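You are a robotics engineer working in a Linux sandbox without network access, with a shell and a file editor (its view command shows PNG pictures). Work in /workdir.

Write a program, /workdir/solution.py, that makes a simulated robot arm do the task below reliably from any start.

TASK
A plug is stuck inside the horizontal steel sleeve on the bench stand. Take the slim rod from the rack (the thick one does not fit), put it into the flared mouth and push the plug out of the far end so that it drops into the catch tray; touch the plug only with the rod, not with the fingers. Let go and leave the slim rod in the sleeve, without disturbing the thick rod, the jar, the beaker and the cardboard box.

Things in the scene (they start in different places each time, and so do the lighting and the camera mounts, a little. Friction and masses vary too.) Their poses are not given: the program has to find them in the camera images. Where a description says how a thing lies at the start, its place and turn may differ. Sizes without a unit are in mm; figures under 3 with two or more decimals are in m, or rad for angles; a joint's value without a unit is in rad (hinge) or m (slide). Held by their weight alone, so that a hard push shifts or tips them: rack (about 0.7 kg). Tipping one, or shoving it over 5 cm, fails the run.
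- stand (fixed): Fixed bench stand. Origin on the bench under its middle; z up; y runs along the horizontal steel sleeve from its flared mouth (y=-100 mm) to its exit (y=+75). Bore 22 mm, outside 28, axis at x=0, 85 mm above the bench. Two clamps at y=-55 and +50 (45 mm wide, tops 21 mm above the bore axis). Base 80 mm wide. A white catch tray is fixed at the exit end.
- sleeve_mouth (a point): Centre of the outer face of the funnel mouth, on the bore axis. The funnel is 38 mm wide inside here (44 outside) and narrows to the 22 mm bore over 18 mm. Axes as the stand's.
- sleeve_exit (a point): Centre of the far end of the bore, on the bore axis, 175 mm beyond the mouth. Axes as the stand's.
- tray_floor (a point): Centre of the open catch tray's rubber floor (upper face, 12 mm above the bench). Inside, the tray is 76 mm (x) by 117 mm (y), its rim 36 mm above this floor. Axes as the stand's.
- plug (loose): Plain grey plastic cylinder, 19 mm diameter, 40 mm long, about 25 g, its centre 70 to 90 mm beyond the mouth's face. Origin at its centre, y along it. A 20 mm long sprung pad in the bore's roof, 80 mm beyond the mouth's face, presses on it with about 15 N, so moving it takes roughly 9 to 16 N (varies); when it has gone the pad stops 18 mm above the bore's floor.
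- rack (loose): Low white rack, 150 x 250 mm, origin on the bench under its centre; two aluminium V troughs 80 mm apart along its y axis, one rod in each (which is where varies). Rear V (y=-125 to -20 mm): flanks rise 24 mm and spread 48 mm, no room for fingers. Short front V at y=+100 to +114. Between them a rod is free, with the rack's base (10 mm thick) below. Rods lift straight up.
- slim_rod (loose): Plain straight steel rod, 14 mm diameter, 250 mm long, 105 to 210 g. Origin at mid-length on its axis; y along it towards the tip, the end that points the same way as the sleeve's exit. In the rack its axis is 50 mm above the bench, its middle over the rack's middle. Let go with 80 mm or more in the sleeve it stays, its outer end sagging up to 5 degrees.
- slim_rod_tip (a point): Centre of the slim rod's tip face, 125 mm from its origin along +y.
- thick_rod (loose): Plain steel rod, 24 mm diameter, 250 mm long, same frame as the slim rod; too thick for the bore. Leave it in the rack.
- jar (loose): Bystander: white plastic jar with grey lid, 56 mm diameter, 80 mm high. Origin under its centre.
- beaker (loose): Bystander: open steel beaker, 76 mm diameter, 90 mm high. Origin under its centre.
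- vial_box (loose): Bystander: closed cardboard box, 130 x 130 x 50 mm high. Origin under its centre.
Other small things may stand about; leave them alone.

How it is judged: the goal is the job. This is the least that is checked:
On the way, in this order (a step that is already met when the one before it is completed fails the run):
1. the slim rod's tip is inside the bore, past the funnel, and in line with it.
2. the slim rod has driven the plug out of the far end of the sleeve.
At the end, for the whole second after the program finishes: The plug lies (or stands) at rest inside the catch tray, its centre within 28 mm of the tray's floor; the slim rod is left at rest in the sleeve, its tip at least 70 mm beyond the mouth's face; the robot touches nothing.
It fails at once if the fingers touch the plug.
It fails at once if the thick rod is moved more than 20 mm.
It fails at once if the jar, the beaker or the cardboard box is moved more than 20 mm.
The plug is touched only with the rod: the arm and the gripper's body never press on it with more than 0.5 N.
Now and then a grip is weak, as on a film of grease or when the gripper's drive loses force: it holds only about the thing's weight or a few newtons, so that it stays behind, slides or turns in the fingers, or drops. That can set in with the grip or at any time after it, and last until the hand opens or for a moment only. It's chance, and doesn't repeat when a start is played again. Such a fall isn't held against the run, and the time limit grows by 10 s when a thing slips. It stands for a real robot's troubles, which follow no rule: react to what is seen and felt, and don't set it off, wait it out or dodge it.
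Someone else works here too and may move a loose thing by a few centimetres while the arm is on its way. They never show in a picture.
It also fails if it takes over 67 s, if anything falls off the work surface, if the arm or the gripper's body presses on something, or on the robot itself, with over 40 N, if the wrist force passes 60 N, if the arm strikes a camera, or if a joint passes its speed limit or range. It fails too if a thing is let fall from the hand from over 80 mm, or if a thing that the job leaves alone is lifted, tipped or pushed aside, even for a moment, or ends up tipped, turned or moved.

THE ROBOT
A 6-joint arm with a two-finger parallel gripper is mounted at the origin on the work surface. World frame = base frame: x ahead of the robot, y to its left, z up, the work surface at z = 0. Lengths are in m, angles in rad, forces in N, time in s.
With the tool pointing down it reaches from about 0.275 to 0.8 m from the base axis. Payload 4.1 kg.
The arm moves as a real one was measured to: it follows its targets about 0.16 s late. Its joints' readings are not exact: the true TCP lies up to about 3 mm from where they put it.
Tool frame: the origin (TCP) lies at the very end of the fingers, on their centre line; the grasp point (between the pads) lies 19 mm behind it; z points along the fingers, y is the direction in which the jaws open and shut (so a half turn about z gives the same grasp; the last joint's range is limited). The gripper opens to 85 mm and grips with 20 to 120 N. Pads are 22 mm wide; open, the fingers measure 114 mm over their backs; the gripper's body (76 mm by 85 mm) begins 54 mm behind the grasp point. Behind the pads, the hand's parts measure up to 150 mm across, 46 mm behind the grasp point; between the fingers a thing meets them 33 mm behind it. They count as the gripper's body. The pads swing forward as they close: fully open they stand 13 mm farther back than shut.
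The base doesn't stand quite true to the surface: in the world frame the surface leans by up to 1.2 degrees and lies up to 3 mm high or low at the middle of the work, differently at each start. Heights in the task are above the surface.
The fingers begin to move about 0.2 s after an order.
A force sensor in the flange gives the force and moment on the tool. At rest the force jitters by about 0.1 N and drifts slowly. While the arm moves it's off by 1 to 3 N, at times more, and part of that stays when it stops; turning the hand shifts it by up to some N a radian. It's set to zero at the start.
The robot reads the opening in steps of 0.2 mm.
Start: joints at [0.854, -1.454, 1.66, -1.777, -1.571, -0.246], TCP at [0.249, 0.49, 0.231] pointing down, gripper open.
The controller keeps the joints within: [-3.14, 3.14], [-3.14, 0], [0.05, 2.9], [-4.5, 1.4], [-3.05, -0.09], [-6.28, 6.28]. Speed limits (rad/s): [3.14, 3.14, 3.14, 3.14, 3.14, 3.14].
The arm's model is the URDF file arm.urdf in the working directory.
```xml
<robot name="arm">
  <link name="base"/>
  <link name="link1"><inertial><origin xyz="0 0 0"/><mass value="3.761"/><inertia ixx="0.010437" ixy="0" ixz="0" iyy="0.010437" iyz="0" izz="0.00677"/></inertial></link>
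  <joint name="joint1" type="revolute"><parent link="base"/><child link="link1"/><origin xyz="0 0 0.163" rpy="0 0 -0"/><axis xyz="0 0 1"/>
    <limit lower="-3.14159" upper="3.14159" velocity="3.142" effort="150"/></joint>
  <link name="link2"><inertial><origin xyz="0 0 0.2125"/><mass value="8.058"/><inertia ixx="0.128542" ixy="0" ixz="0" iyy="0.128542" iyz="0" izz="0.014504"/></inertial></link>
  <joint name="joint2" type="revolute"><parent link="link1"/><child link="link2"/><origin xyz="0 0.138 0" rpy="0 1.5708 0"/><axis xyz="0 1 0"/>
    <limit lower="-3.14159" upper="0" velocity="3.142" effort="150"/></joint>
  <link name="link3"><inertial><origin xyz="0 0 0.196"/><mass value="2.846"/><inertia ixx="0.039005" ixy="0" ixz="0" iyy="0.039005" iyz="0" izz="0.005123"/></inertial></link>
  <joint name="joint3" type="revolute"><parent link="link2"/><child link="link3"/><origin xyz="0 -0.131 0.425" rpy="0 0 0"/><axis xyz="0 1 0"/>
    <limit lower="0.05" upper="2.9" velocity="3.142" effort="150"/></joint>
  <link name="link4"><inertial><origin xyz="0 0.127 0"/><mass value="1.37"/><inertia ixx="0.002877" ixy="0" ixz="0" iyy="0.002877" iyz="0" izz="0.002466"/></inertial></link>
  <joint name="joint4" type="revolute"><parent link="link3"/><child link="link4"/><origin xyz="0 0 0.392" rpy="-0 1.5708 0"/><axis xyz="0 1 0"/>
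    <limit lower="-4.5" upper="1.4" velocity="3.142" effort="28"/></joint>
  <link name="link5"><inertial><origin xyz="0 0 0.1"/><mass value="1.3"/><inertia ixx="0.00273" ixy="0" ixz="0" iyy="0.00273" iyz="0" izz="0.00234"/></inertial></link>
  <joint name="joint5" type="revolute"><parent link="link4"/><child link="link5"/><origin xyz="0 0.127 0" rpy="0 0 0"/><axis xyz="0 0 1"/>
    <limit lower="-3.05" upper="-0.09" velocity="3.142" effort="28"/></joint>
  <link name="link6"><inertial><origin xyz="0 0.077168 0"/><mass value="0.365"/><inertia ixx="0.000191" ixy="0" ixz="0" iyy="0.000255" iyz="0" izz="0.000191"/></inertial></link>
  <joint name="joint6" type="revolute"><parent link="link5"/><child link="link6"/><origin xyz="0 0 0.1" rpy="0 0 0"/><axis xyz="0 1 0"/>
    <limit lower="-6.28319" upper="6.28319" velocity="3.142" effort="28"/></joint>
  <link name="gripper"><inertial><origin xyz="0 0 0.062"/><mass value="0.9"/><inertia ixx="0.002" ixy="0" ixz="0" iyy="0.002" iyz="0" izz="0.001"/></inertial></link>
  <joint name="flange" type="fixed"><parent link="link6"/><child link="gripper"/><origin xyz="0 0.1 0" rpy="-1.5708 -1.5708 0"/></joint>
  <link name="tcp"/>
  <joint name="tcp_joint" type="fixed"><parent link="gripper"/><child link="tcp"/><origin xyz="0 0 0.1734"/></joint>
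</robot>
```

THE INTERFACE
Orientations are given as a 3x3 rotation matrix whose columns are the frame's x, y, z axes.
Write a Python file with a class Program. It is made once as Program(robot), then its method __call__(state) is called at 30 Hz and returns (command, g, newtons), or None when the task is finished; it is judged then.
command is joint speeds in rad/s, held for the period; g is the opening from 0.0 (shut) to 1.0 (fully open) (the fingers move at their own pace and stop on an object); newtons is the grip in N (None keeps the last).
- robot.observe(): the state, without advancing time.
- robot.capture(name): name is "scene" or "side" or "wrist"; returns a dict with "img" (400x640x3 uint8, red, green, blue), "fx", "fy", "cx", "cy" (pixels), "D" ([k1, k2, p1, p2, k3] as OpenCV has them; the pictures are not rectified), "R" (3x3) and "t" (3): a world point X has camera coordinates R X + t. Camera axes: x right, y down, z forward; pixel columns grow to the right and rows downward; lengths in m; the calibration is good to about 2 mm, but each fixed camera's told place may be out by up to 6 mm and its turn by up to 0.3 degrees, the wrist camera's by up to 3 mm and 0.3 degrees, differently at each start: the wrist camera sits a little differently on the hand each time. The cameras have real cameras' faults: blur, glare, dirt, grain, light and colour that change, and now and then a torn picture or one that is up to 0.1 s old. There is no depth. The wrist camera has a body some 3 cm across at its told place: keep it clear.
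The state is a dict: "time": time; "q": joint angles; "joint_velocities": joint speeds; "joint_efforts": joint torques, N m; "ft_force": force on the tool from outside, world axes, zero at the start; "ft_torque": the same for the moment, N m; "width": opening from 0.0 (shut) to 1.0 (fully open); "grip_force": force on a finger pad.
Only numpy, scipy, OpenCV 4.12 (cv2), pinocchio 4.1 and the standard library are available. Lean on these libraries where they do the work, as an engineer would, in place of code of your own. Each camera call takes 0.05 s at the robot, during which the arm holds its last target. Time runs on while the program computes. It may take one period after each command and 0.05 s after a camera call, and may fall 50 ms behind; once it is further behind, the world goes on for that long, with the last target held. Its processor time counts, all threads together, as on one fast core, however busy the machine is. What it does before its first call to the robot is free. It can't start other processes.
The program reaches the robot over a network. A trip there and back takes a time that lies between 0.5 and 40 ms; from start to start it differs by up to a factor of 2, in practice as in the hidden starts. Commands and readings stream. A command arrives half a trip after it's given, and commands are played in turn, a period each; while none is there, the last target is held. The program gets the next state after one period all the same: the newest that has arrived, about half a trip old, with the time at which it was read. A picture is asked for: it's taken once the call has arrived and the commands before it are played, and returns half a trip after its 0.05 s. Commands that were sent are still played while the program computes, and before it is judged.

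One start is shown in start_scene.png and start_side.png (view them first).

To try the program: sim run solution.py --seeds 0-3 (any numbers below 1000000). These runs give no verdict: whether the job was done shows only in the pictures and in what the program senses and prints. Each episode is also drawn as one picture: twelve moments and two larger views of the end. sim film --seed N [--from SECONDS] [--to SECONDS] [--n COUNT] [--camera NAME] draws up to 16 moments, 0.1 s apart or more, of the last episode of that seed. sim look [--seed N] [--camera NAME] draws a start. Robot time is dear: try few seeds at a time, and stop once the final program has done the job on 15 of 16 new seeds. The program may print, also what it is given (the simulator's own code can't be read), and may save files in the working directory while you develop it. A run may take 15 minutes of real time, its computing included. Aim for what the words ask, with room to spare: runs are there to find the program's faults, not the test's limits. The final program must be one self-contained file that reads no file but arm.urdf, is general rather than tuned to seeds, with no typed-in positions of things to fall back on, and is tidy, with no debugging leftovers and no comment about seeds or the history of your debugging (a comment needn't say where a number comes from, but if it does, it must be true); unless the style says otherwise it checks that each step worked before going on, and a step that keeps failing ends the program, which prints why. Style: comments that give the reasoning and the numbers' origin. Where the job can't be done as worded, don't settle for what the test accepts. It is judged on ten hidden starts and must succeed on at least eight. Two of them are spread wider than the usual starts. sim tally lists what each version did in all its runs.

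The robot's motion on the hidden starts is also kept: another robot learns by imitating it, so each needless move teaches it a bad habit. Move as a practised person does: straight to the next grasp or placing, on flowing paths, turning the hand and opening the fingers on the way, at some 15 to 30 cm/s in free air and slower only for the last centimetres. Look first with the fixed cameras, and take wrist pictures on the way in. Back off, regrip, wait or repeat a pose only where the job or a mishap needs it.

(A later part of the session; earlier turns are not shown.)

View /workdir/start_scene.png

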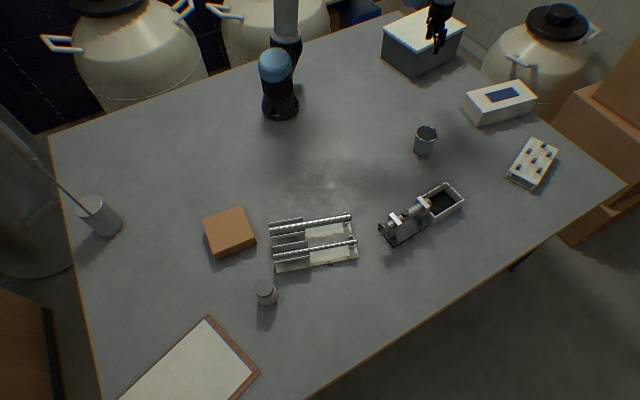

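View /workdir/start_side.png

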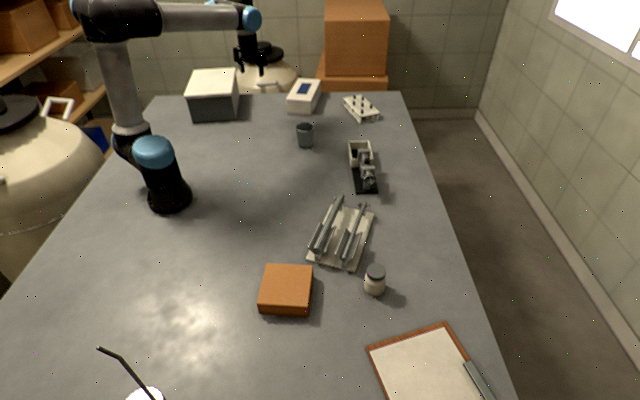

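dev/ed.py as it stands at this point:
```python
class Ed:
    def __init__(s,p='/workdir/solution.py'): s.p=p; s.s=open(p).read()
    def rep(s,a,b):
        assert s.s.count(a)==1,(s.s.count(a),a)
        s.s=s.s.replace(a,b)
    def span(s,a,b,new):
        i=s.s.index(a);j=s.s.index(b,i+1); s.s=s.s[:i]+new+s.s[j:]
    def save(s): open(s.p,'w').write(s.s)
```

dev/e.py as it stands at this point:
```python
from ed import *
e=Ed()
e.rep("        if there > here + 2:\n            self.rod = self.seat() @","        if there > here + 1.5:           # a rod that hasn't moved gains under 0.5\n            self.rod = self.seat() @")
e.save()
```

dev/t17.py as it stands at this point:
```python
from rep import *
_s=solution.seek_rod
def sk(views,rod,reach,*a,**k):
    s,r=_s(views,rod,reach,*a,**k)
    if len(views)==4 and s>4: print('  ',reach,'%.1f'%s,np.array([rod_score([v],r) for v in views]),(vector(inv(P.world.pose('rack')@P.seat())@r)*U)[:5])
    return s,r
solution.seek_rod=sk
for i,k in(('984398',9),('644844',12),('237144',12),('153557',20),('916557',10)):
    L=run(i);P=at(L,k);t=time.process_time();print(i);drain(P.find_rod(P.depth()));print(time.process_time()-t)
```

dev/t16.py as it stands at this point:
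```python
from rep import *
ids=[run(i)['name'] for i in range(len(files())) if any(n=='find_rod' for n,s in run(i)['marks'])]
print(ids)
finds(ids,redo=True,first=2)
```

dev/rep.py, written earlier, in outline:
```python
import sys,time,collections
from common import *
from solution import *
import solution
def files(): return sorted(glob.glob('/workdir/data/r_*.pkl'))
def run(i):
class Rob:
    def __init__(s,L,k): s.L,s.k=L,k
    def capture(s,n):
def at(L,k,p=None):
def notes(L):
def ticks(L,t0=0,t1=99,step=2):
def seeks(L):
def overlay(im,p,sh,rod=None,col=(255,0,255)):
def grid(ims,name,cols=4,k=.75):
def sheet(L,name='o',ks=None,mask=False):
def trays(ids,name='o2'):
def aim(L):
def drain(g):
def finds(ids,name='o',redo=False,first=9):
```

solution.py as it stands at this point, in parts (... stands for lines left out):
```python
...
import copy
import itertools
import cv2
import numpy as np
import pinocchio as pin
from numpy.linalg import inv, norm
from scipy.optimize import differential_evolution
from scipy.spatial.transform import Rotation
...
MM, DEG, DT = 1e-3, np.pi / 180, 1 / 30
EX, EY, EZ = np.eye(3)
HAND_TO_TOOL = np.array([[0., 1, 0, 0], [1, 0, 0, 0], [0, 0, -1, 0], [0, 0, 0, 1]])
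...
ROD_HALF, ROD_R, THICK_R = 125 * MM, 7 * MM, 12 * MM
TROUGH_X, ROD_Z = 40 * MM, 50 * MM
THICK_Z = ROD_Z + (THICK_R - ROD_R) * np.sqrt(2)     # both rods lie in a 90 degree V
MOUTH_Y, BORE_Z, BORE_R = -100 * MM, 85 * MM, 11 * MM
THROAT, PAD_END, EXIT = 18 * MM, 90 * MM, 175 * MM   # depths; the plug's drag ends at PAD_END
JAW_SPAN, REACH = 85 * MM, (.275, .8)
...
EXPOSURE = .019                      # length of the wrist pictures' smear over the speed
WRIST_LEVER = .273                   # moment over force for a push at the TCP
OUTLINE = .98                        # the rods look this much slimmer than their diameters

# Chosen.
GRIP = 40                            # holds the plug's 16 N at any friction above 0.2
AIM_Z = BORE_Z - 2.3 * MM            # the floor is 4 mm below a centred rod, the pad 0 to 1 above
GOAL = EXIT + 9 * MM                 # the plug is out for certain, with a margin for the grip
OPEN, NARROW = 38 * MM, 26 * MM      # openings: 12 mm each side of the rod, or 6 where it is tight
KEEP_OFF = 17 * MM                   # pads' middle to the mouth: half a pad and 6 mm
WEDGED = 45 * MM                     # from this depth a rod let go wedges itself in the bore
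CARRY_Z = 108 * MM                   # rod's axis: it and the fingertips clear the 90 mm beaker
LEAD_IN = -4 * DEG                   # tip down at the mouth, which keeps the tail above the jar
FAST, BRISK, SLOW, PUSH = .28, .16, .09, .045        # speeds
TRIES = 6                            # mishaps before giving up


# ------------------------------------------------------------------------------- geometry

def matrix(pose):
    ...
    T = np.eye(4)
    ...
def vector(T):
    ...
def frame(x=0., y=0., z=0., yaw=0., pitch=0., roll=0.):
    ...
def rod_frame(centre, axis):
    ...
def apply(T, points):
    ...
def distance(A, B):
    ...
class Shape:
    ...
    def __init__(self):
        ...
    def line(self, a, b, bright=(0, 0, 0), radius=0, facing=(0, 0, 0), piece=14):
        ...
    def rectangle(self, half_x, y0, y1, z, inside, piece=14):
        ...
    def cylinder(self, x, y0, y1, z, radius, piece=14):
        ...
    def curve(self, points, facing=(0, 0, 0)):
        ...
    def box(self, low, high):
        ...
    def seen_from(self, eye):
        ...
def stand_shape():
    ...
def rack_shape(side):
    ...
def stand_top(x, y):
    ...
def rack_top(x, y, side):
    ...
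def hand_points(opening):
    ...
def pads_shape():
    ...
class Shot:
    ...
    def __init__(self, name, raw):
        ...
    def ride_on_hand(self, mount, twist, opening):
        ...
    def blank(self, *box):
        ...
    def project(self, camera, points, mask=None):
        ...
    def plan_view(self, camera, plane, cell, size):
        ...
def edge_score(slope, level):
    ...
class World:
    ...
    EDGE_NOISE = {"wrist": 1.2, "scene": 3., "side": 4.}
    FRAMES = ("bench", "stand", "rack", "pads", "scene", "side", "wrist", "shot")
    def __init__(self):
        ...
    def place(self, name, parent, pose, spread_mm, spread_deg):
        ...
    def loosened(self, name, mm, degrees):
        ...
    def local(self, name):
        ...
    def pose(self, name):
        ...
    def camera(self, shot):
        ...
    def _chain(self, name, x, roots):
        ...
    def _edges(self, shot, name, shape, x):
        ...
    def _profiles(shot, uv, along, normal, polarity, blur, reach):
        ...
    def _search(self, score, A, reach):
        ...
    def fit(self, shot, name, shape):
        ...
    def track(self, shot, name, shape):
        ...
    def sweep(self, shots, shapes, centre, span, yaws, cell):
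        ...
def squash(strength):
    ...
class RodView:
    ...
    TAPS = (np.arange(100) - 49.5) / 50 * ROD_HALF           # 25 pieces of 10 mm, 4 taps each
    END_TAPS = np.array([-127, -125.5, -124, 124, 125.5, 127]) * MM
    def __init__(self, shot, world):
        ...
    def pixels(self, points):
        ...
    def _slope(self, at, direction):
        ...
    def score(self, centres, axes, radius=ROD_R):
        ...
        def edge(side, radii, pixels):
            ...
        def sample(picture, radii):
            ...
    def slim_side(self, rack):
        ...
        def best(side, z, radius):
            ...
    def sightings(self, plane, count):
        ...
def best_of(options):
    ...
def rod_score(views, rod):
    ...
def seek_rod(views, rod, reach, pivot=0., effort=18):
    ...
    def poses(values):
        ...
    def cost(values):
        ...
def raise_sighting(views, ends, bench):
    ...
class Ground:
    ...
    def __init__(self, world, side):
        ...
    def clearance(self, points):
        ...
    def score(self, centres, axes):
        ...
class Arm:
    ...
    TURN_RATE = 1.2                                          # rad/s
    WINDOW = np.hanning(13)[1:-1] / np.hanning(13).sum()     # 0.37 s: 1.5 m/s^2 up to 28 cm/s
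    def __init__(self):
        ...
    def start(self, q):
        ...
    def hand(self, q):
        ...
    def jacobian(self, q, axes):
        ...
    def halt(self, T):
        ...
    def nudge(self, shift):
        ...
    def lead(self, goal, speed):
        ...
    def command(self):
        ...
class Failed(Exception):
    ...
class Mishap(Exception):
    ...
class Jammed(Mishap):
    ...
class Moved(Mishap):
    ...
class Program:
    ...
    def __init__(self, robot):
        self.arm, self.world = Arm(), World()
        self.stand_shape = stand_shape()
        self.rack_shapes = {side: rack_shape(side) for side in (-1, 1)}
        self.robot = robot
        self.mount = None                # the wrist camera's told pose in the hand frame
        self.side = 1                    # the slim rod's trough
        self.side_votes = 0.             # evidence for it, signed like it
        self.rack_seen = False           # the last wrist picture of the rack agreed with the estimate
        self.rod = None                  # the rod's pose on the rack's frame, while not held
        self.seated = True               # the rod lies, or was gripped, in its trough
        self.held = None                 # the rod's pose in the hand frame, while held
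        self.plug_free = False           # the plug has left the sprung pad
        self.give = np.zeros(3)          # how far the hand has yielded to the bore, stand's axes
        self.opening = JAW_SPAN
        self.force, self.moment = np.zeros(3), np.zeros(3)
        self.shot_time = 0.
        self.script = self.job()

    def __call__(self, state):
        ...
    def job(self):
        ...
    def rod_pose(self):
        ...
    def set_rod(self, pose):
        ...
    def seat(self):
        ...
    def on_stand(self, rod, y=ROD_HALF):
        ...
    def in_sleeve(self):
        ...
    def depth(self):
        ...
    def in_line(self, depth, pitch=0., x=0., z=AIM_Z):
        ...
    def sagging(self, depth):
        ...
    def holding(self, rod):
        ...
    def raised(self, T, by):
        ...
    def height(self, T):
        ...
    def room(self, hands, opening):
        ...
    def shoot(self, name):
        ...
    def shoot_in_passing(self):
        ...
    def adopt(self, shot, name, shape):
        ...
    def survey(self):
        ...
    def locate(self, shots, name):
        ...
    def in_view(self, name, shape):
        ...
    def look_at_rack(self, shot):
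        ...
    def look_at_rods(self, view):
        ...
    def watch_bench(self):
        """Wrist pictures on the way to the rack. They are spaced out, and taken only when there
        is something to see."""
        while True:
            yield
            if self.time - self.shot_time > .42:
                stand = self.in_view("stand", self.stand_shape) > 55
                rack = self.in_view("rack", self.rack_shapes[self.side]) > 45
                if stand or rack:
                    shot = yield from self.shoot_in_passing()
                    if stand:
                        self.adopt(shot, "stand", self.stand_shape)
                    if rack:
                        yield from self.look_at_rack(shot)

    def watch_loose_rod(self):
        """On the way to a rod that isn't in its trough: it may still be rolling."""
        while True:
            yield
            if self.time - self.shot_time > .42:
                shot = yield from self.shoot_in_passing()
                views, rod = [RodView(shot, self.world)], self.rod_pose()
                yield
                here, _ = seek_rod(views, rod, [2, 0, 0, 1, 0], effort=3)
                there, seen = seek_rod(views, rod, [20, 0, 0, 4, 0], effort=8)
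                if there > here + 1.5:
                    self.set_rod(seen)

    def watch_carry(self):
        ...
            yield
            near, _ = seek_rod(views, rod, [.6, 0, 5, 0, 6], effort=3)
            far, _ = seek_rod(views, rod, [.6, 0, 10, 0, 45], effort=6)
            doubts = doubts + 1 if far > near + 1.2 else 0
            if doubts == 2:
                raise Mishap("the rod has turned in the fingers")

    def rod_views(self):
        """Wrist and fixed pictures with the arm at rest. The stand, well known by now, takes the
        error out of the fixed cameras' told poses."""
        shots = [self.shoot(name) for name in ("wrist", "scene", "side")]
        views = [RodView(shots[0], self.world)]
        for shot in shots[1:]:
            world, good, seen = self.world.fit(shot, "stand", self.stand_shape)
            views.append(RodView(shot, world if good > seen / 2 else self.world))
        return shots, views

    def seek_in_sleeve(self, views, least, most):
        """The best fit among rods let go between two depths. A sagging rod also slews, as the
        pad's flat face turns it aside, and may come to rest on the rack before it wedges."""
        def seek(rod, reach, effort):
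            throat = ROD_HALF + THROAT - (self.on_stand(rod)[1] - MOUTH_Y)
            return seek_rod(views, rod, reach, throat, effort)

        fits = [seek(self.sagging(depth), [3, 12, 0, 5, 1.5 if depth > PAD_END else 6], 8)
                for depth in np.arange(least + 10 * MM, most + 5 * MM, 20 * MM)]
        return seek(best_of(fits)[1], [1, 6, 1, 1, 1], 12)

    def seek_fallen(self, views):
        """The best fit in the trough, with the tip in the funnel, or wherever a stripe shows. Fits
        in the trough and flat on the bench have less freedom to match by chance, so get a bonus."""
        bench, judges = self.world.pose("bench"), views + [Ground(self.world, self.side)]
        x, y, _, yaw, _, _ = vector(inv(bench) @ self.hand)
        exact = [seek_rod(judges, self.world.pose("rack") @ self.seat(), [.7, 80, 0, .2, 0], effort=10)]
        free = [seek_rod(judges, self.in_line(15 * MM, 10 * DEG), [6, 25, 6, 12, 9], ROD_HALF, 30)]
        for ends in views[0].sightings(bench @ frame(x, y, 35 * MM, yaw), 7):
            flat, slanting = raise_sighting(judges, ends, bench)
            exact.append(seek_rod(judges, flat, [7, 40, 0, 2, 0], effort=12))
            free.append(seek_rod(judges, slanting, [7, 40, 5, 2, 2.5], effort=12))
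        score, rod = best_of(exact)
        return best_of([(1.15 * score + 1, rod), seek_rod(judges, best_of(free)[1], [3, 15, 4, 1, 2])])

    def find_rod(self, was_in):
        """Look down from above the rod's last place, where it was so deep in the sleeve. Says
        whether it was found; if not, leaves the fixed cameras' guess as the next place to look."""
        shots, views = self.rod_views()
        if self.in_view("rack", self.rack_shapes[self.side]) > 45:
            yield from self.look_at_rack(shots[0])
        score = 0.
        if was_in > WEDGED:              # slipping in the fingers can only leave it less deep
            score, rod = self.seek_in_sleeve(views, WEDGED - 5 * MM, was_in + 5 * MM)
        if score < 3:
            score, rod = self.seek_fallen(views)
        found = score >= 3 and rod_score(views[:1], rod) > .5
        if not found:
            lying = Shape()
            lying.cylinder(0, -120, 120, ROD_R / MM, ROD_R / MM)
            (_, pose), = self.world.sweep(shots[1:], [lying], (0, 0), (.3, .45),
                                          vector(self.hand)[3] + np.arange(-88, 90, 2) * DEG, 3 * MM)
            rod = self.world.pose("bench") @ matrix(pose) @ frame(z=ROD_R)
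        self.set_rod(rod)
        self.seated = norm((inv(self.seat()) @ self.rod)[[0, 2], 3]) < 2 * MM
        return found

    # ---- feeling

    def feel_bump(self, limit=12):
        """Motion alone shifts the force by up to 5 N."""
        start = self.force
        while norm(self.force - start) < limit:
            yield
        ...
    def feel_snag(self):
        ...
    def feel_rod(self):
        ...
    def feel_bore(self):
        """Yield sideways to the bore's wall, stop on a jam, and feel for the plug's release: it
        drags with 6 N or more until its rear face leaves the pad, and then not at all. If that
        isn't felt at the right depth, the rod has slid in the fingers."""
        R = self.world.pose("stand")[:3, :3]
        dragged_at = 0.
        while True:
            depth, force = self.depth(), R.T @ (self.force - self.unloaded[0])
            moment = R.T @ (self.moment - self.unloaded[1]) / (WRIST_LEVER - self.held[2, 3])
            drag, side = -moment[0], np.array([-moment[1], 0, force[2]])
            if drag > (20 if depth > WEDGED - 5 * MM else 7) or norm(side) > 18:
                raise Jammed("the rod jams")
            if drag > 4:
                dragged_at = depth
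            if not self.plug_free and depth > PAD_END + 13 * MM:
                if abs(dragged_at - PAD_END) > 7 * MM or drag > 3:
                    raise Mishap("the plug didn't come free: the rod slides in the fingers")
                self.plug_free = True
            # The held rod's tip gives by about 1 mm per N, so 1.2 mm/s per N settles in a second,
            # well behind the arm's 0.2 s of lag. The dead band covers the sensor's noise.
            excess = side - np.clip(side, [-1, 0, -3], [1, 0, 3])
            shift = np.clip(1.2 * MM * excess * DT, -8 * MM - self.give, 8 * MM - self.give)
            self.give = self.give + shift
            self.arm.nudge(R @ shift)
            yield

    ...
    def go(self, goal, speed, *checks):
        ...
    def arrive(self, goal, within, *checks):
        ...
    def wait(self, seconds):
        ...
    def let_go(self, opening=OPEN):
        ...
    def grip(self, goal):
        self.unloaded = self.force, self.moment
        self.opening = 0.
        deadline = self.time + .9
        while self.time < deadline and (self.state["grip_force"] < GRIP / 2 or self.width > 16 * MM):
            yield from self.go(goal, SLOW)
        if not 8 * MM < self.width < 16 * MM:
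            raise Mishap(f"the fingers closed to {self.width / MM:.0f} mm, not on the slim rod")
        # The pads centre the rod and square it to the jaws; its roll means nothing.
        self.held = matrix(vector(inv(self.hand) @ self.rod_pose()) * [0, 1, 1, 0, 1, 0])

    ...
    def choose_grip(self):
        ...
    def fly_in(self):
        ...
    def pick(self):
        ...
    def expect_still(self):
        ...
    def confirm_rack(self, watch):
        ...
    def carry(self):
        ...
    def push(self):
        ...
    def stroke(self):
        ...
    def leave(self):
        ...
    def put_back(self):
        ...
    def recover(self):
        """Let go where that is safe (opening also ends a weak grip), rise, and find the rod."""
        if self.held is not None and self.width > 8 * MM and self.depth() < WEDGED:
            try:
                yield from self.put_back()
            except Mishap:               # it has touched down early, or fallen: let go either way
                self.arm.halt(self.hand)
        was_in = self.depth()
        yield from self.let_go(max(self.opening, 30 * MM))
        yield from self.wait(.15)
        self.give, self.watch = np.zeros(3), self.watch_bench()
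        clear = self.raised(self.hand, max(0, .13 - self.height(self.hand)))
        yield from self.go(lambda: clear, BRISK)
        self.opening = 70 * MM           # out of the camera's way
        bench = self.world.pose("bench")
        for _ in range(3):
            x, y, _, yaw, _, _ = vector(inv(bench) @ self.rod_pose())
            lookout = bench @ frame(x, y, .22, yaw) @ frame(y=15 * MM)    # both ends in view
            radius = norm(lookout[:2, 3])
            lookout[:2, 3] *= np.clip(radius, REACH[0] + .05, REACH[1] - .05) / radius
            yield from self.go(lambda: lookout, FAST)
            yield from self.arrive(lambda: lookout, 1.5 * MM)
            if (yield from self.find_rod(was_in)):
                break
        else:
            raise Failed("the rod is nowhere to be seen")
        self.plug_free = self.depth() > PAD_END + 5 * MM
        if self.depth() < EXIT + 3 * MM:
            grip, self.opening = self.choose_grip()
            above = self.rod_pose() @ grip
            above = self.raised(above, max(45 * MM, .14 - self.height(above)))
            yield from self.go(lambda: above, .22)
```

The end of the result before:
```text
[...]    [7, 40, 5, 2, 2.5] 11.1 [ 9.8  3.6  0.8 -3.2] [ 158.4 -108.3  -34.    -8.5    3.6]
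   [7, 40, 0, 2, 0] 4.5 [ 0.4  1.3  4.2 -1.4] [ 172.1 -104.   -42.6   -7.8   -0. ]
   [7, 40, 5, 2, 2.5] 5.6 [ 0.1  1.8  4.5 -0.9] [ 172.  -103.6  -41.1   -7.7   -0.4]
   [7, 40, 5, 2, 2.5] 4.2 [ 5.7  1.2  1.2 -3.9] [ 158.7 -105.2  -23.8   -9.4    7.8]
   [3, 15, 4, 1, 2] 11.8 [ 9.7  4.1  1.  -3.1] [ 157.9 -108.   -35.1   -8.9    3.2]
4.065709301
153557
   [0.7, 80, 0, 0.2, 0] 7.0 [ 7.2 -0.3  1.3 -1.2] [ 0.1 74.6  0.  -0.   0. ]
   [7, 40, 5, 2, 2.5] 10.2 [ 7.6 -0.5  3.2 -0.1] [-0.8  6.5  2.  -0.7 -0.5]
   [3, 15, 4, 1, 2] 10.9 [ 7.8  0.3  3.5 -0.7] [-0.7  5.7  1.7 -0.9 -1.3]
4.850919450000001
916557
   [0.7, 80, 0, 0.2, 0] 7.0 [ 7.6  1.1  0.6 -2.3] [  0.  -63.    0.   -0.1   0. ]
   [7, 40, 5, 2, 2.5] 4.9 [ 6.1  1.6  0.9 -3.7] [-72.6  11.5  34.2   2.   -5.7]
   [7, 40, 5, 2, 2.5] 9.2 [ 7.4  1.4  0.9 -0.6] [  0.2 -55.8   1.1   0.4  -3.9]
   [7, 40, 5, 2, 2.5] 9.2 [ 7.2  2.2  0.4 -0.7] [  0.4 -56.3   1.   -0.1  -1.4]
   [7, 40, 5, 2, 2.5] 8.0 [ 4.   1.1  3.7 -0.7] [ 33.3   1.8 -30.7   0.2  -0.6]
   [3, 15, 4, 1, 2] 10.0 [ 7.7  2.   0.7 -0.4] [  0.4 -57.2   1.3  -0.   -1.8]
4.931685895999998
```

```bash
cd /workdir/dev; export OMP_NUM_THREADS=1 OPENBLAS_NUM_THREADS=1; cat > e.py <<'E'
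from ed import *
e=Ed()
e.span("    def rod_views(self):","    def seek_in_sleeve",'''    def rod_views(self):
        """Wrist and fixed pictures with the arm at rest. The stand and the rack, well known by
        now, take the error out of the fixed cameras' told poses."""
        shots = [self.shoot(name) for name in ("wrist", "scene", "side")]
        views = [RodView(shots[0], self.world)]
        for shot in shots[1:]:
            world = self.world
            for name, shape in (("stand", self.stand_shape), ("rack", self.rack_shapes[self.side])):
                fitted, good, seen = world.fit(shot, name, shape)
                world = fitted if good > seen / 2 else world
            views.append(RodView(shot, world))
        return shots, views

''')
e.span("    def seek_fallen(self, views):","    def find_rod",'''    def seek_fallen(self, views):
        """The best fit in the trough, with the tip in the funnel, or wherever a stripe shows. Fits
        in the trough and flat on the bench have less freedom to match by chance, so get a bonus;
        what freedom they have, of a pixel in the fixed pictures, is for those cameras' errors."""
        bench, judges = self.world.pose("bench"), views + [Ground(self.world, self.side)]
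        x, y, _, yaw, _, _ = vector(inv(bench) @ self.hand)
        seat = self.world.pose("rack") @ self.seat()
        exact = [seek_rod(judges, seat @ frame(y=shift * MM), [1.5, 30, 2, .6, 1], effort=12)
                 for shift in (-50, 0, 50)]
        free = [seek_rod(judges, self.in_line(15 * MM, 10 * DEG), [6, 25, 6, 12, 9], ROD_HALF, 30)]
        for ends in views[0].sightings(bench @ frame(x, y, 35 * MM, yaw), 7):
            flat, slanting = raise_sighting(judges, ends, bench)
            exact.append(seek_rod(judges, flat, [7, 40, 2, 2, 1], effort=12))
            free.append(seek_rod(judges, slanting, [7, 40, 5, 2, 2.5], effort=12))
        score, rod = seek_rod(judges, best_of(exact)[1], [1, 10, 1, .5, .5], effort=10)
        return best_of([(1.15 * score + 1, rod), seek_rod(judges, best_of(free)[1], [3, 15, 4, 1, 2])])

''')
e.rep('''        self.set_rod(rod)
        self.seated = norm((inv(self.seat()) @ self.rod)[[0, 2], 3]) < 2 * MM
        return found
''','''        self.set_rod(rod)
        # Close to lying in the trough or flat on the bench, it does so exactly.
        x, y, z, yaw, pitch, _ = vector(inv(self.seat()) @ self.rod)
        self.seated = np.hypot(x, z) < 5 * MM and np.hypot(yaw, pitch) < 2.5 * DEG
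        if self.seated:
            self.rod = self.seat() @ frame(y=y)
        x, y, z, yaw, pitch, _ = vector(inv(self.world.pose("bench")) @ rod)
        if z < ROD_R + 3.5 * MM and abs(pitch) < 2 * DEG:
            self.set_rod(self.world.pose("bench") @ frame(x, y, ROD_R, yaw))
        return found
''')
e.rep('''            if (yield from self.find_rod(was_in)):
                break
        else:
            raise Failed("the rod is nowhere to be seen")
''','''            found = yield from self.find_rod(was_in)
            # Seen from aside, its ends may have been hidden: then look again from right above it.
            aside = norm(vector(inv(bench) @ self.rod_pose())[:2] - (x, y))
            if found and (aside < 25 * MM or self.depth() > WEDGED):
                break
        if not found:
            raise Failed("the rod is nowhere to be seen")
''')
e.save()
E
python3 e.py; python3 t17.py; python3 t16.py
```

```text
984398
   [1.5, 30, 2, 0.6, 1] 5.2 [ 7.7 -1.4 -0.9 -0.2] [ 0.3 -1.1  0.2  0.   0.1]
   [1.5, 30, 2, 0.6, 1] 4.8 [ 6.5 -1.4 -0.1 -0.2] [ 0.5 35.8  0.5 -0.3  0.3]
   [7, 40, 5, 2, 2.5] 7.7 [ 5.5  1.8  2.4 -2. ] [ -1.1  41.2 -13.5   2.1 -14.1]
   [1, 10, 1, 0.5, 0.5] 5.4 [ 7.6 -1.3 -0.7 -0.3] [ 0.3 -1.4  0.1 -0.1  0.1]
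   [3, 15, 4, 1, 2] 8.9 [ 5.6  1.7  2.9 -1.2] [ -1.2  40.8 -13.9   1.9 -13.1]
5.568949499
644844
   [1.5, 30, 2, 0.6, 1] 7.8 [ 5.6  1.   1.5 -0.3] [  0.8 -31.6   1.3   0.1  -0.9]
   [1.5, 30, 2, 0.6, 1] 7.5 [ 5.2  1.7  1.4 -0.7] [  0.6 -29.9   0.8   0.   -1. ]
   [1.5, 30, 2, 0.6, 1] 6.9 [ 5.8  0.2  1.2 -0.2] [ 1.  28.8  2.1  0.4 -0.4]
   [7, 40, 5, 2, 2.5] 7.6 [ 5.   1.8  1.5 -0.7] [  0.6 -32.4   0.8  -0.   -1.1]
   [1, 10, 1, 0.5, 0.5] 8.0 [ 5.3  1.7  1.6 -0.5] [  0.6 -32.3   1.    0.1  -1.3]
   [3, 15, 4, 1, 2] 8.4 [ 5.5  1.8  1.5 -0.4] [  1.1 -32.8   1.7   0.7  -2.7]
4.774477895
237144
   [6, 25, 6, 12, 9] 5.6 [ 6.5 -1.3  0.6 -0.1] [161.6 -81.4  -7.4  -8.   16.3]
   [7, 40, 2, 2, 1] 12.4 [ 8.7  3.3  0.9 -0.6] [ 157.9 -105.9  -41.4   -8.3   -0.4]
   [7, 40, 5, 2, 2.5] 11.8 [ 9.7  4.1  1.  -3.1] [ 157.8 -108.2  -35.2   -8.8    3.3]
   [7, 40, 2, 2, 1] 6.0 [ 0.1  1.8  4.4 -0.2] [ 172.4 -103.4  -42.    -7.8   -0.2]
   [7, 40, 5, 2, 2.5] 6.2 [ 0.3  2.   4.2 -0.3] [ 172.1 -103.8  -41.8   -7.8   -0.3]
   [7, 40, 2, 2, 1] 5.8 [ 5.9  1.  -0.5 -0.6] [ 159.3 -106.7  -41.7   -9.9   -0.5]
   [7, 40, 5, 2, 2.5] 5.0 [ 6.2  1.2  0.9 -3.2] [ 158.1 -109.6  -24.7   -9.4    8.5]
   [1, 10, 1, 0.5, 0.5] 12.6 [ 8.6  3.7  0.9 -0.5] [ 157.7 -105.5  -41.4   -8.5   -0.4]
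   [3, 15, 4, 1, 2] 12.1 [ 9.7  4.4  1.1 -3. ] [ 158.  -107.7  -35.6   -8.9    3. ]
4.741277938
153557
   [1.5, 30, 2, 0.6, 1] 8.3 [ 5.5 -1.4  4.3 -0.1] [ -1.  -24.8   1.7  -0.6  -0.5]
   [1.5, 30, 2, 0.6, 1] 9.7 [ 7.4 -0.3  3.6 -1. ] [-0.7  3.1  1.7 -0.6 -0.9]
   [1.5, 30, 2, 0.6, 1] 7.0 [ 5.4 -0.7  3.  -0.7] [-0.7 22.4  1.3 -0.6 -0.9]
   [7, 40, 5, 2, 2.5] 10.8 [ 5.6  0.4  4.8 -0.1] [ -1.3 -27.2   2.   -1.1  -2.3]
   [1, 10, 1, 0.5, 0.5] 10.9 [ 7.8  0.6  3.4 -0.9] [-0.7  5.6  1.7 -0.9 -1.4]
   [3, 15, 4, 1, 2] 11.5 [ 6.2  0.6  4.9 -0.1] [ -1.1 -26.8   1.7  -1.   -3.4]
5.707840579000003
916557
   [1.5, 30, 2, 0.6, 1] 8.9 [ 6.9  1.2  1.3 -0.5] [  0.6 -62.3   1.3  -0.5  -0.5]
   [7, 40, 5, 2, 2.5] 4.5 [ 5.9  1.5  0.3 -3.2] [-71.7  10.9  34.7   1.7  -5.1]
   [7, 40, 5, 2, 2.5] 7.2 [ 2.7  4.3  1.1 -1. ] [ -1.6 -57.8   3.9   1.4  -2.3]
   [7, 40, 5, 2, 2.5] 7.8 [ 5.8  2.1  0.8 -0.9] [  1.  -57.    1.4  -0.4  -0.8]
   [7, 40, 5, 2, 2.5] 8.5 [ 5.4  1.4  3.2 -1.6] [ 32.9   3.3 -29.7   0.   -1.5]
   [1, 10, 1, 0.5, 0.5] 8.9 [ 6.9  1.2  1.3 -0.5] [  0.6 -62.3   1.3  -0.5  -0.5]
   [3, 15, 4, 1, 2] 9.8 [ 5.   1.3  3.9 -0.5] [ 33.2   2.9 -31.2  -0.1  -0.4]
6.211590357000002
['153557', '098629', '237144', '876393', '305052', '635686', '983776', '644844', '161391', '916557', '506873', '737417', '286651', '984398', '752594']
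153557 12 True True depth 0 [535.1 -73.1  49.4  12.6   0.7] 7.1s
153557 20 True True depth 0 [527.9 -40.1  49.6  12.5   0.7] 5.3s
098629 13 True False depth 0 [611.6 -48.6   3.4  -3.5   1.3] 5.1s
237144 12 True False depth 0 [ 600.1 -229.7    5.8   -7.8    0.1] 4.9s
237144 19 True True depth 0 [ 442.2 -121.7   51.6    0.7    0.2] 5.4s
876393 13 True False depth 42 [586.  -51.2  57.7  -3.9  12.5] 0.8s
305052 13 True False depth 0 [ 608.3 -152.9    3.8   -7.8   -0.4] 7.5s
635686 12 True False depth 0 [598.   16.6   6.6   8.1   0.6] 8.6s
983776 10 True False depth 0 [630.5 -60.5   1.9  -6.7  -0.2] 8.8s
644844 12 True True depth 0 [470.9 -95.5  49.6 -19.6  -0.6] 8.4s
161391 12 True False depth 49 [529.2  48.3  58.8  -5.9  13.4] 0.6s
916557 10 True True depth 0 [ 497.5 -146.6   47.5   12.1    0.7] 8.5s
506873 12 True False depth 0 [ 874.2 -140.6    6.8   18.5   -0.1] 8.5s
737417 12 True False depth 0 [380.2  42.6   4.1 -23.8   0.7] 9.1s
286651 14 True True depth 0 [552.6 -50.3  50.8  13.1   0.1] 8.9s
984398 9 True False depth 0 [479.5 -41.6  34.8  16.  -12.9] 8.8s
984398 21 True False depth 0 [ 691.7 -267.3    6.3    6.8    0.5] 9.1s
752594 14 True True depth 0 [ 425.4 -147.9   49.4  -39.5   -0.9] 8.5s
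752594 22 True True depth 0 [ 425.5 -147.6   49.5  -39.5   -0.9] 7.8s
```

```bash
cd /workdir/dev; export OMP_NUM_THREADS=1 OPENBLAS_NUM_THREADS=1; cat > t18.py <<'E'
from rep import *
for i in range(len(files())):
    L=run(i)
    for k in [s['n'] for n,s in L['marks'] if n=='find_rod']:
        p=at(L,k);shots,views=p.rod_views();seat=p.world.pose('rack')@p.seat()
        r=[seek_rod(views[:1],seat@frame(y=s*MM),[1,30,0,.3,0],effort=10) for s in(-50,0,50)]
        print(L['name'],k,*['%.1f@%.0f'%(s,(inv(seat)@q)[1,3]*1e3) for s,q in r])
E
python3 t18.py
```

```text
153557 12 6.0@-24 10.3@5 6.3@67
153557 20 6.5@-25 8.0@4 7.4@24
153557 29 6.2@-24 8.1@-4 7.4@65
153557 37 6.5@-23 8.1@-4 7.1@25
153557 45 6.6@-26 8.7@-6 7.4@55
153557 53 6.6@-26 7.9@-4 7.4@55
098629 13 -1.0@-26 -0.8@-24 -6.0@24
237144 12 -3.3@-28 -0.9@4 -2.1@76
237144 19 7.4@-26 9.2@3 8.5@25
876393 13 -3.1@-30 -3.3@-10 -6.8@20
305052 13 -1.7@-23 1.8@-10 0.0@48
635686 12 -2.9@-23 -1.2@2 -1.3@77
983776 10 -2.5@-22 -1.3@5 -1.7@75
644844 12 2.0@-46 2.9@-8 0.5@22
161391 12 -2.4@-23 -2.4@-23 -6.4@37
916557 10 7.8@-62 5.2@-27 3.9@25
506873 12 -1.3@-45 0.4@1 0.3@62
737417 12 -0.4@-26 -0.3@-26 -5.5@70
286651 14 3.7@-24 9.1@6 6.0@79
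984398 9 5.8@-29 8.3@-4 6.8@36
984398 21 -0.5@-21 1.7@4 -0.1@70
984398 31 -1.6@-21 0.7@1 -0.4@79
752594 14 7.3@-25 11.0@-5 8.1@65
752594 22 7.5@-26 11.2@-3 7.4@67
```

```bash
cd /workdir/dev; export OMP_NUM_THREADS=1 OPENBLAS_NUM_THREADS=1; cat > e.py <<'E'
from ed import *
e=Ed()
e.span("    def seek_fallen(self, views):","        free = [seek_rod(judges, self.in_line",'''    def seek_in_trough(self, view):
        """The best fit along the trough. Only the wrist camera can tell the rod from the V's
        reflections: the rod, seen from above, scores about 8, and an empty trough under 2."""
        seat = self.world.pose("rack") @ self.seat()
        return best_of(seek_rod([view], seat @ frame(y=shift * MM), [1, 30, 0, .3, 0], effort=10)
                       for shift in (-50, 0, 50))

    def seek_fallen(self, views):
        """The best fit with the tip in the funnel, or wherever a stripe shows. Fits flat on the
        bench have less freedom to match by chance, so get a bonus; their 2 mm and 1 degree of
        slack are for the fixed cameras' errors."""
        bench, judges = self.world.pose("bench"), views + [Ground(self.world, self.side)]
        x, y, _, yaw, _, _ = vector(inv(bench) @ self.hand)
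        exact = []
''')
e.rep('''        if score < 3:
            score, rod = self.seek_fallen(views)
''','''        if score < 3:
            score, rod = self.seek_in_trough(views[0])
            if score < 5:
                score, rod = self.seek_fallen(views)
''')
e.rep('''        exact = []
        free = [seek_rod(judges, self.in_line(15 * MM, 10 * DEG), [6, 25, 6, 12, 9], ROD_HALF, 30)]
''','''        lying = []
        free = [seek_rod(judges, self.in_line(15 * MM, 10 * DEG), [6, 25, 6, 12, 9], ROD_HALF, 30)]
''')
e.rep("exact.append(seek_rod(judges, flat","lying.append(seek_rod(judges, flat")
e.rep("best_of(exact)[1]","best_of(lying)[1]")
e.save()
E
python3 e.py; python3 t16.py
```

```text
['153557', '098629', '237144', '876393', '305052', '635686', '983776', '644844', '161391', '916557', '506873', '737417', '286651', '984398', '752594']
153557 12 True True depth 0 [527.8 -40.1  49.8  12.6   0.7] 0.4s
153557 20 True True depth 0 [528.3 -42.   49.5  12.5   0.7] 0.3s
098629 13 True False depth 0 [611.6 -48.6   3.4  -3.5   1.3] 7.3s
237144 12 True False depth 0 [ 600.1 -229.7    5.8   -7.8    0.1] 6.0s
237144 19 True True depth 0 [ 442.2 -123.4   51.6    0.7    0.2] 0.3s
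876393 13 True False depth 42 [586.  -51.2  57.7  -3.9  12.5] 0.7s
305052 13 True False depth 0 [ 608.3 -152.9    3.8   -7.8   -0.4] 7.3s
635686 12 True False depth 0 [598.   16.6   6.6   8.1   0.6] 7.2s
983776 10 True False depth 0 [630.5 -60.5   1.9  -6.7  -0.2] 7.2s
644844 12 True True depth 0 [500.2 -13.   48.7 -19.6  -0.6] 0.4s
161391 12 True False depth 49 [529.2  48.3  58.8  -5.9  13.4] 0.6s
916557 10 True True depth 0 [ 497.6 -147.1   47.5   12.1    0.7] 0.4s
506873 12 True False depth 0 [ 874.2 -140.6    6.8   18.5   -0.1] 7.1s
737417 12 True False depth 0 [380.2  42.6   4.1 -23.8   0.7] 7.5s
286651 14 True True depth 0 [552.6 -50.3  50.8  13.1   0.1] 0.4s
984398 9 True True depth 0 [491.5 -84.5  48.5  14.3   0.3] 0.4s
984398 21 True False depth 0 [ 691.7 -267.3    6.3    6.8    0.5] 7.9s
752594 14 True True depth 0 [ 425.4 -147.9   49.4  -39.5   -0.9] 0.4s
752594 22 True True depth 0 [ 425.7 -147.5   49.5  -39.5   -0.9] 0.4s
```

```bash
cd /workdir/dev; cat > t19.py <<'E'
from rep import *
import sys
rows=[]
ids=sys.argv[1:] or range(16,len(files()))
for i in ids:
    L=run(i);m=[s for n,s in L['marks'] if n=='stroke']
    if not m: continue
    t0=m[0]['time'];t1=m[1]['time'] if len(m)>1 else t0+4
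    F=M=np.zeros(3);D=[]
    for st,H,C,S,R,o in L['ticks']:
        F=F+.35*(st['ft_force']-F);M=M+.7*(st['ft_torque']-M)
        if st['time']<=t0: F0,M0=F,M
        elif st['time']<t1 and o==0 and st['width']*85<14.5:
            d=apply(inv(S)@R,ROD_HALF*EY)[1]*1e3+100;mm=S[:3,:3].T@(M-M0)/.26;f=S[:3,:3].T@(F-F0)
            D.append((d,-mm[0],-mm[1],f[2],C[0]*1e3,C[2]*1e3))
    D=np.array(D);D=D[:np.argmax(D[:,0])+1];g=np.arange(-15,110,6)
    print(L['name'],'drag',np.interp(g,D[:,0],D[:,1]),'side %.1f z %.1f %.1f give'%(abs(D[:,2]).max(),D[:,3].min(),D[:,3].max()),abs(D[:,4:]).max(0))
print('           ',g*1.)
E
python3 t19.py
```

```text
981419 drag [-0.4 -0.5 -0.5 -0.4 -0.4 -0.4 -0.2 -0.2 -0.1 -0.   0.   0.1  7.1  7.2  7.2  7.1  6.9  6.5  0.5  0.2  0.1] side 1.1 z -0.3 1.1 give [0. 0.]
949686 drag [-0.4 -0.5 -0.4 -0.4 -0.3 -0.3 -0.3 -0.2 -0.1  0.   0.1  0.1  0.2  0.2  0.1  7.2  7.2  7.   0.8  0.2  0.1] side 0.8 z -0.6 0.8 give [0. 0.]
645565 drag [-0.5 -0.6 -0.5 -0.5 -0.4 -0.4 -0.3 -0.2 -0.1 -0.   0.   0.1  0.1  0.1  0.3  6.3  6.4  6.2  3.7  0.2  0.1] side 0.8 z -1.3 -0.0 give [0. 0.]
670739 drag [-0.4 -0.4 -0.4 -0.3 -0.2 -0.1 -0.1  0.   0.1  0.2  0.2  0.3  0.3  0.3  1.2  6.9  6.8  6.   0.5  0.3  0.2] side 0.2 z -1.0 0.6 give [0. 0.]
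279274 drag [-0.2 -0.3 -0.3 -0.2 -0.2  0.7  2.6  1.7  1.7  1.8  1.9  1.9  1.9  3.1  8.1  8.2  7.5  7.1  2.5  2.2  2.3] side 3.6 z -3.8 1.5 give [3.3 0.2]
622805 drag [-0.3 -0.3 -0.3 -0.2 -0.1 -0.   0.   0.1  0.2  0.3  0.3  0.4  5.4  5.9  5.9  5.8  5.9  5.5  0.7  0.4  0.3] side 0.9 z -0.4 2.8 give [0. 0.]
184391 drag [-0.4 -0.3 -0.3 -0.2 -0.3 -0.2 -0.1 -0.1  0.   0.1  0.2  0.2  0.2  6.7  7.4  7.6  7.6  6.9  0.8  0.5  0.5] side 0.8 z -0.7 1.3 give [0. 0.]
603865 drag [-0.4 -0.5 -0.4 -0.4 -0.4 -0.3 -0.2 -0.1 -0.   0.1  0.1  0.2  0.2  0.1  7.3  7.4  7.3  6.7  0.3  0.3  0.1] side 0.8 z -0.7 0.8 give [0. 0.]
286651 drag [-0.2 -0.3 -0.3 27.9 27.9 27.9 27.9 27.9 27.9 27.9 27.9 27.9 27.9 27.9 27.9 27.9 27.9 27.9 27.9 27.9 27.9] side 1.1 z 0.2 5.0 give [0. 0.]
656608 drag [-0.1 -0.1 -0.1 -0.   0.   0.1  0.1  0.2  0.4  0.4  0.5  0.6  7.3  7.3  7.2  9.8  7.6  7.4  2.3  2.   2. ] side 0.5 z -2.5 0.2 give [0. 0.]
673952 drag [-0.5 -0.5 -0.5 -0.5 -0.4 -0.3 -0.3 -0.2 -0.1 -0.   0.   0.1  0.1  6.3  6.5  6.3  5.8  0.5  0.2  0.1  0.1] side 0.6 z -0.9 0.7 give [0. 0.]
978805 drag [-0.3 -0.4 -0.3 -0.3 -0.2 -0.2 -0.1 -0.1  0.   0.2  0.1  0.2  0.2  0.2  5.1  6.2  6.   5.3  0.4  0.3  0.2] side 0.4 z -0.8 1.1 give [0. 0.]
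984398 drag [ 0.3  0.1 -0.2 -0.2 -0.2 -0.1 -0.1 -0.   0.2  0.2  0.4  0.6  1.   1.4  1.9  2.5  3.2  4.2  5.5  7.8  9.8] side 1.7 z -0.4 15.8 give [0.1 8. ]
770368 drag [-0.4 -0.4 -0.4 -0.3 -0.3 -0.2 -0.2 -0.1  0.   0.1  0.1  0.2  0.2  0.2  0.2  7.   6.9  6.3  0.7  0.3  0.2] side 1.0 z -0.6 0.8 give [0. 0.]
726359 drag [-0.4 -0.4 -0.3 -0.3 -0.3 -0.2 -0.1 -0.1  0.   0.1  0.2  0.2  0.2  0.2  5.9  6.2  6.   5.3  0.4  0.3  0.2] side 0.8 z -1.1 0.5 give [0. 0.]
752594 drag [-0.2 -0.2 -0.2 -0.2 -0.1 -0.1  0.   0.1  0.2  0.2  0.3  0.3  5.8  7.   6.9  6.8  6.7  4.6  0.4  0.4  0.3] side 1.1 z -0.9 0.4 give [0. 0.]
            [-15.  -9.  -3.   3.   9.  15.  21.  27.  33.  39.  45.  51.  57.  63.  69.  75.  81.  87.  93.  99. 105.]
```

```bash
cd /workdir/dev; export OMP_NUM_THREADS=1 OPENBLAS_NUM_THREADS=1; cat > e.py <<'E'
from ed import *
e=Ed()
e.rep('''        dragged_at = 0.
        while True:
            depth, force''','''        while True:
            depth, force''')
e.rep('''            if drag > 4:
                dragged_at = depth
            if not self.plug_free and depth > PAD_END + 13 * MM:
                if abs(dragged_at - PAD_END) > 7 * MM or drag > 3:
''','''            if abs(self.give).max() > MOST_GIVE:
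                raise Mishap("the rod has missed the bore")
            if drag > 4:
                self.dragged_at = depth
            if not self.plug_free and depth > PAD_END + 13 * MM:
                if abs(self.dragged_at - PAD_END) > 7 * MM:
''')
e.rep('''            shift = np.clip(1.2 * MM * excess * DT, -8 * MM - self.give, 8 * MM - self.give)
''','''            shift = 1.2 * MM * excess * DT
''')
e.rep('''WEDGED = 45 * MM                     # from this depth a rod let go wedges itself in the bore
''','''WEDGED = 45 * MM                     # from this depth a rod let go wedges itself in the bore
MOST_GIVE = 8 * MM                   # twice the worst error of aim: beyond it, it isn't the bore
''')
e.rep('''        self.plug_free = False           # the plug has left the sprung pad
''','''        self.plug_free = False           # the plug has left the sprung pad
        self.dragged_at = 0.             # the last depth at which its drag was felt
''')
e.rep('''        self.plug_free = self.depth() > PAD_END + 5 * MM
''','''        self.plug_free, self.dragged_at = self.depth() > PAD_END + 5 * MM, self.depth()
''')
e.rep('''        if self.held is not None and self.width > 8 * MM and self.depth() < WEDGED:
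            try:''','''        would_stay = self.depth() > WEDGED and abs(self.give).max() <= MOST_GIVE
        if self.held is not None and self.width > 8 * MM and not would_stay:
            try:''')
e.rep('''not on the slim rod")
''','''not on the slim rod")
        if self.state["grip_force"] < GRIP / 2:
            raise Mishap("the fingers don't press")
''')
e.save()
E
python3 e.py; cat > t20.py <<'E'
from rep import *
_sw=World.sweep
def sw(s,*a):
    r=_sw(s,*a);S.append(max(x[0] for x in r));return r
World.sweep=sw
A=[]
caps=[load(i)['caps'][:2] for i in range(20)]+[[(n,c) for n,c,_ in run(i)['caps'] if n!='wrist'][:2] for i in range(len(files()))]
for cs in caps:
    S=[];p=Program(None);shots=[Shot(n,c) for n,c in cs];p.locate(shots,'stand');p.locate(shots,'rack')
    A.append(S+list(p.world.local('stand')[[0,1,3]])+list(p.world.local('rack')[[0,1,3]]))
A=np.array(A);np.set_printoptions(precision=3);print(A.min(0),np.median(A,0),A.max(0),sep='\n')
E
python3 t20.py
```

```text
[ 0.231  0.26   0.266  0.253 -0.016 -0.025 -0.145 -0.127 -0.209 -0.695]
[ 0.351  0.4    0.361  0.371  0.086  0.092 -0.063 -0.056 -0.077  0.018]
[0.427 0.513 0.427 0.431 0.147 0.24  0.136 0.028 0.107 0.37 ]
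```

```bash
cd /workdir/dev; export OMP_NUM_THREADS=1 OPENBLAS_NUM_THREADS=1; cat > t21.py <<'E'
from rep import *
caps=[load(i)['caps'][:2] for i in range(20)]+[[(n,c) for n,c,_ in run(i)['caps'] if n!='wrist'][:2] for i in range(len(files()))]
A=[]
for cs in caps:
    p=Program(None);shots=[Shot(n,c) for n,c in cs];row=[]
    for sh in(p.stand_shape,p.rack_shapes[-1]):
        t=time.process_time();(s,a),=p.world.sweep(shots,[sh],(0,0),(.27,.4),np.arange(-50,51,5)*DEG,6*MM);t1=time.process_time()
        (s2,b),=p.world.sweep(shots,[sh],(0,0),(.27,.4),np.arange(-75,76,5)*DEG,6*MM);t2=time.process_time()
        Y=np.arange(-90,91,5)*DEG;(s3,c),=p.world.sweep(shots,[sh],(0,0),(.27,.4),Y[abs(Y-a[3])>.25],6*MM)
        row+=[a[3]/DEG,norm(a-b),s,s3,t1-t,t2-t1]
    A.append(row)
A=np.array(A);np.set_printoptions(precision=2);print(A.min(0),np.median(A,0),A.max(0),sep='\n');print(np.sort(A[:,6]));print((A[:,2]-A[:,3]).min(),(A[:,8]-A[:,9]).min())
E
python3 t21.py
```

```text
[-10.     0.     0.23   0.15   0.15   0.2  -40.     0.     0.26   0.16   0.13   0.18]
[-5.    0.    0.35  0.21  0.16  0.21  0.    0.    0.35  0.22  0.14  0.19]
[10.    0.    0.43  0.28  0.22  0.29 20.    0.    0.41  0.29  0.17  0.24]
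[-40. -35. -25. -25. -20. -20. -20. -20. -20. -20. -20. -15. -15. -15. -15. -10. -10.  -5.  -5.  -5.  -5.  -5.  -5.  -5.   0.   0.   0.   0.   5.   5.   5.   5.   5.   5.   5.
   5.   5.   5.   5.  10.  10.  15.  15.  15.  15.  15.  15.  20.  20.  20.  20.  20.]
0.06865197420120239 0.07109981775283813
```

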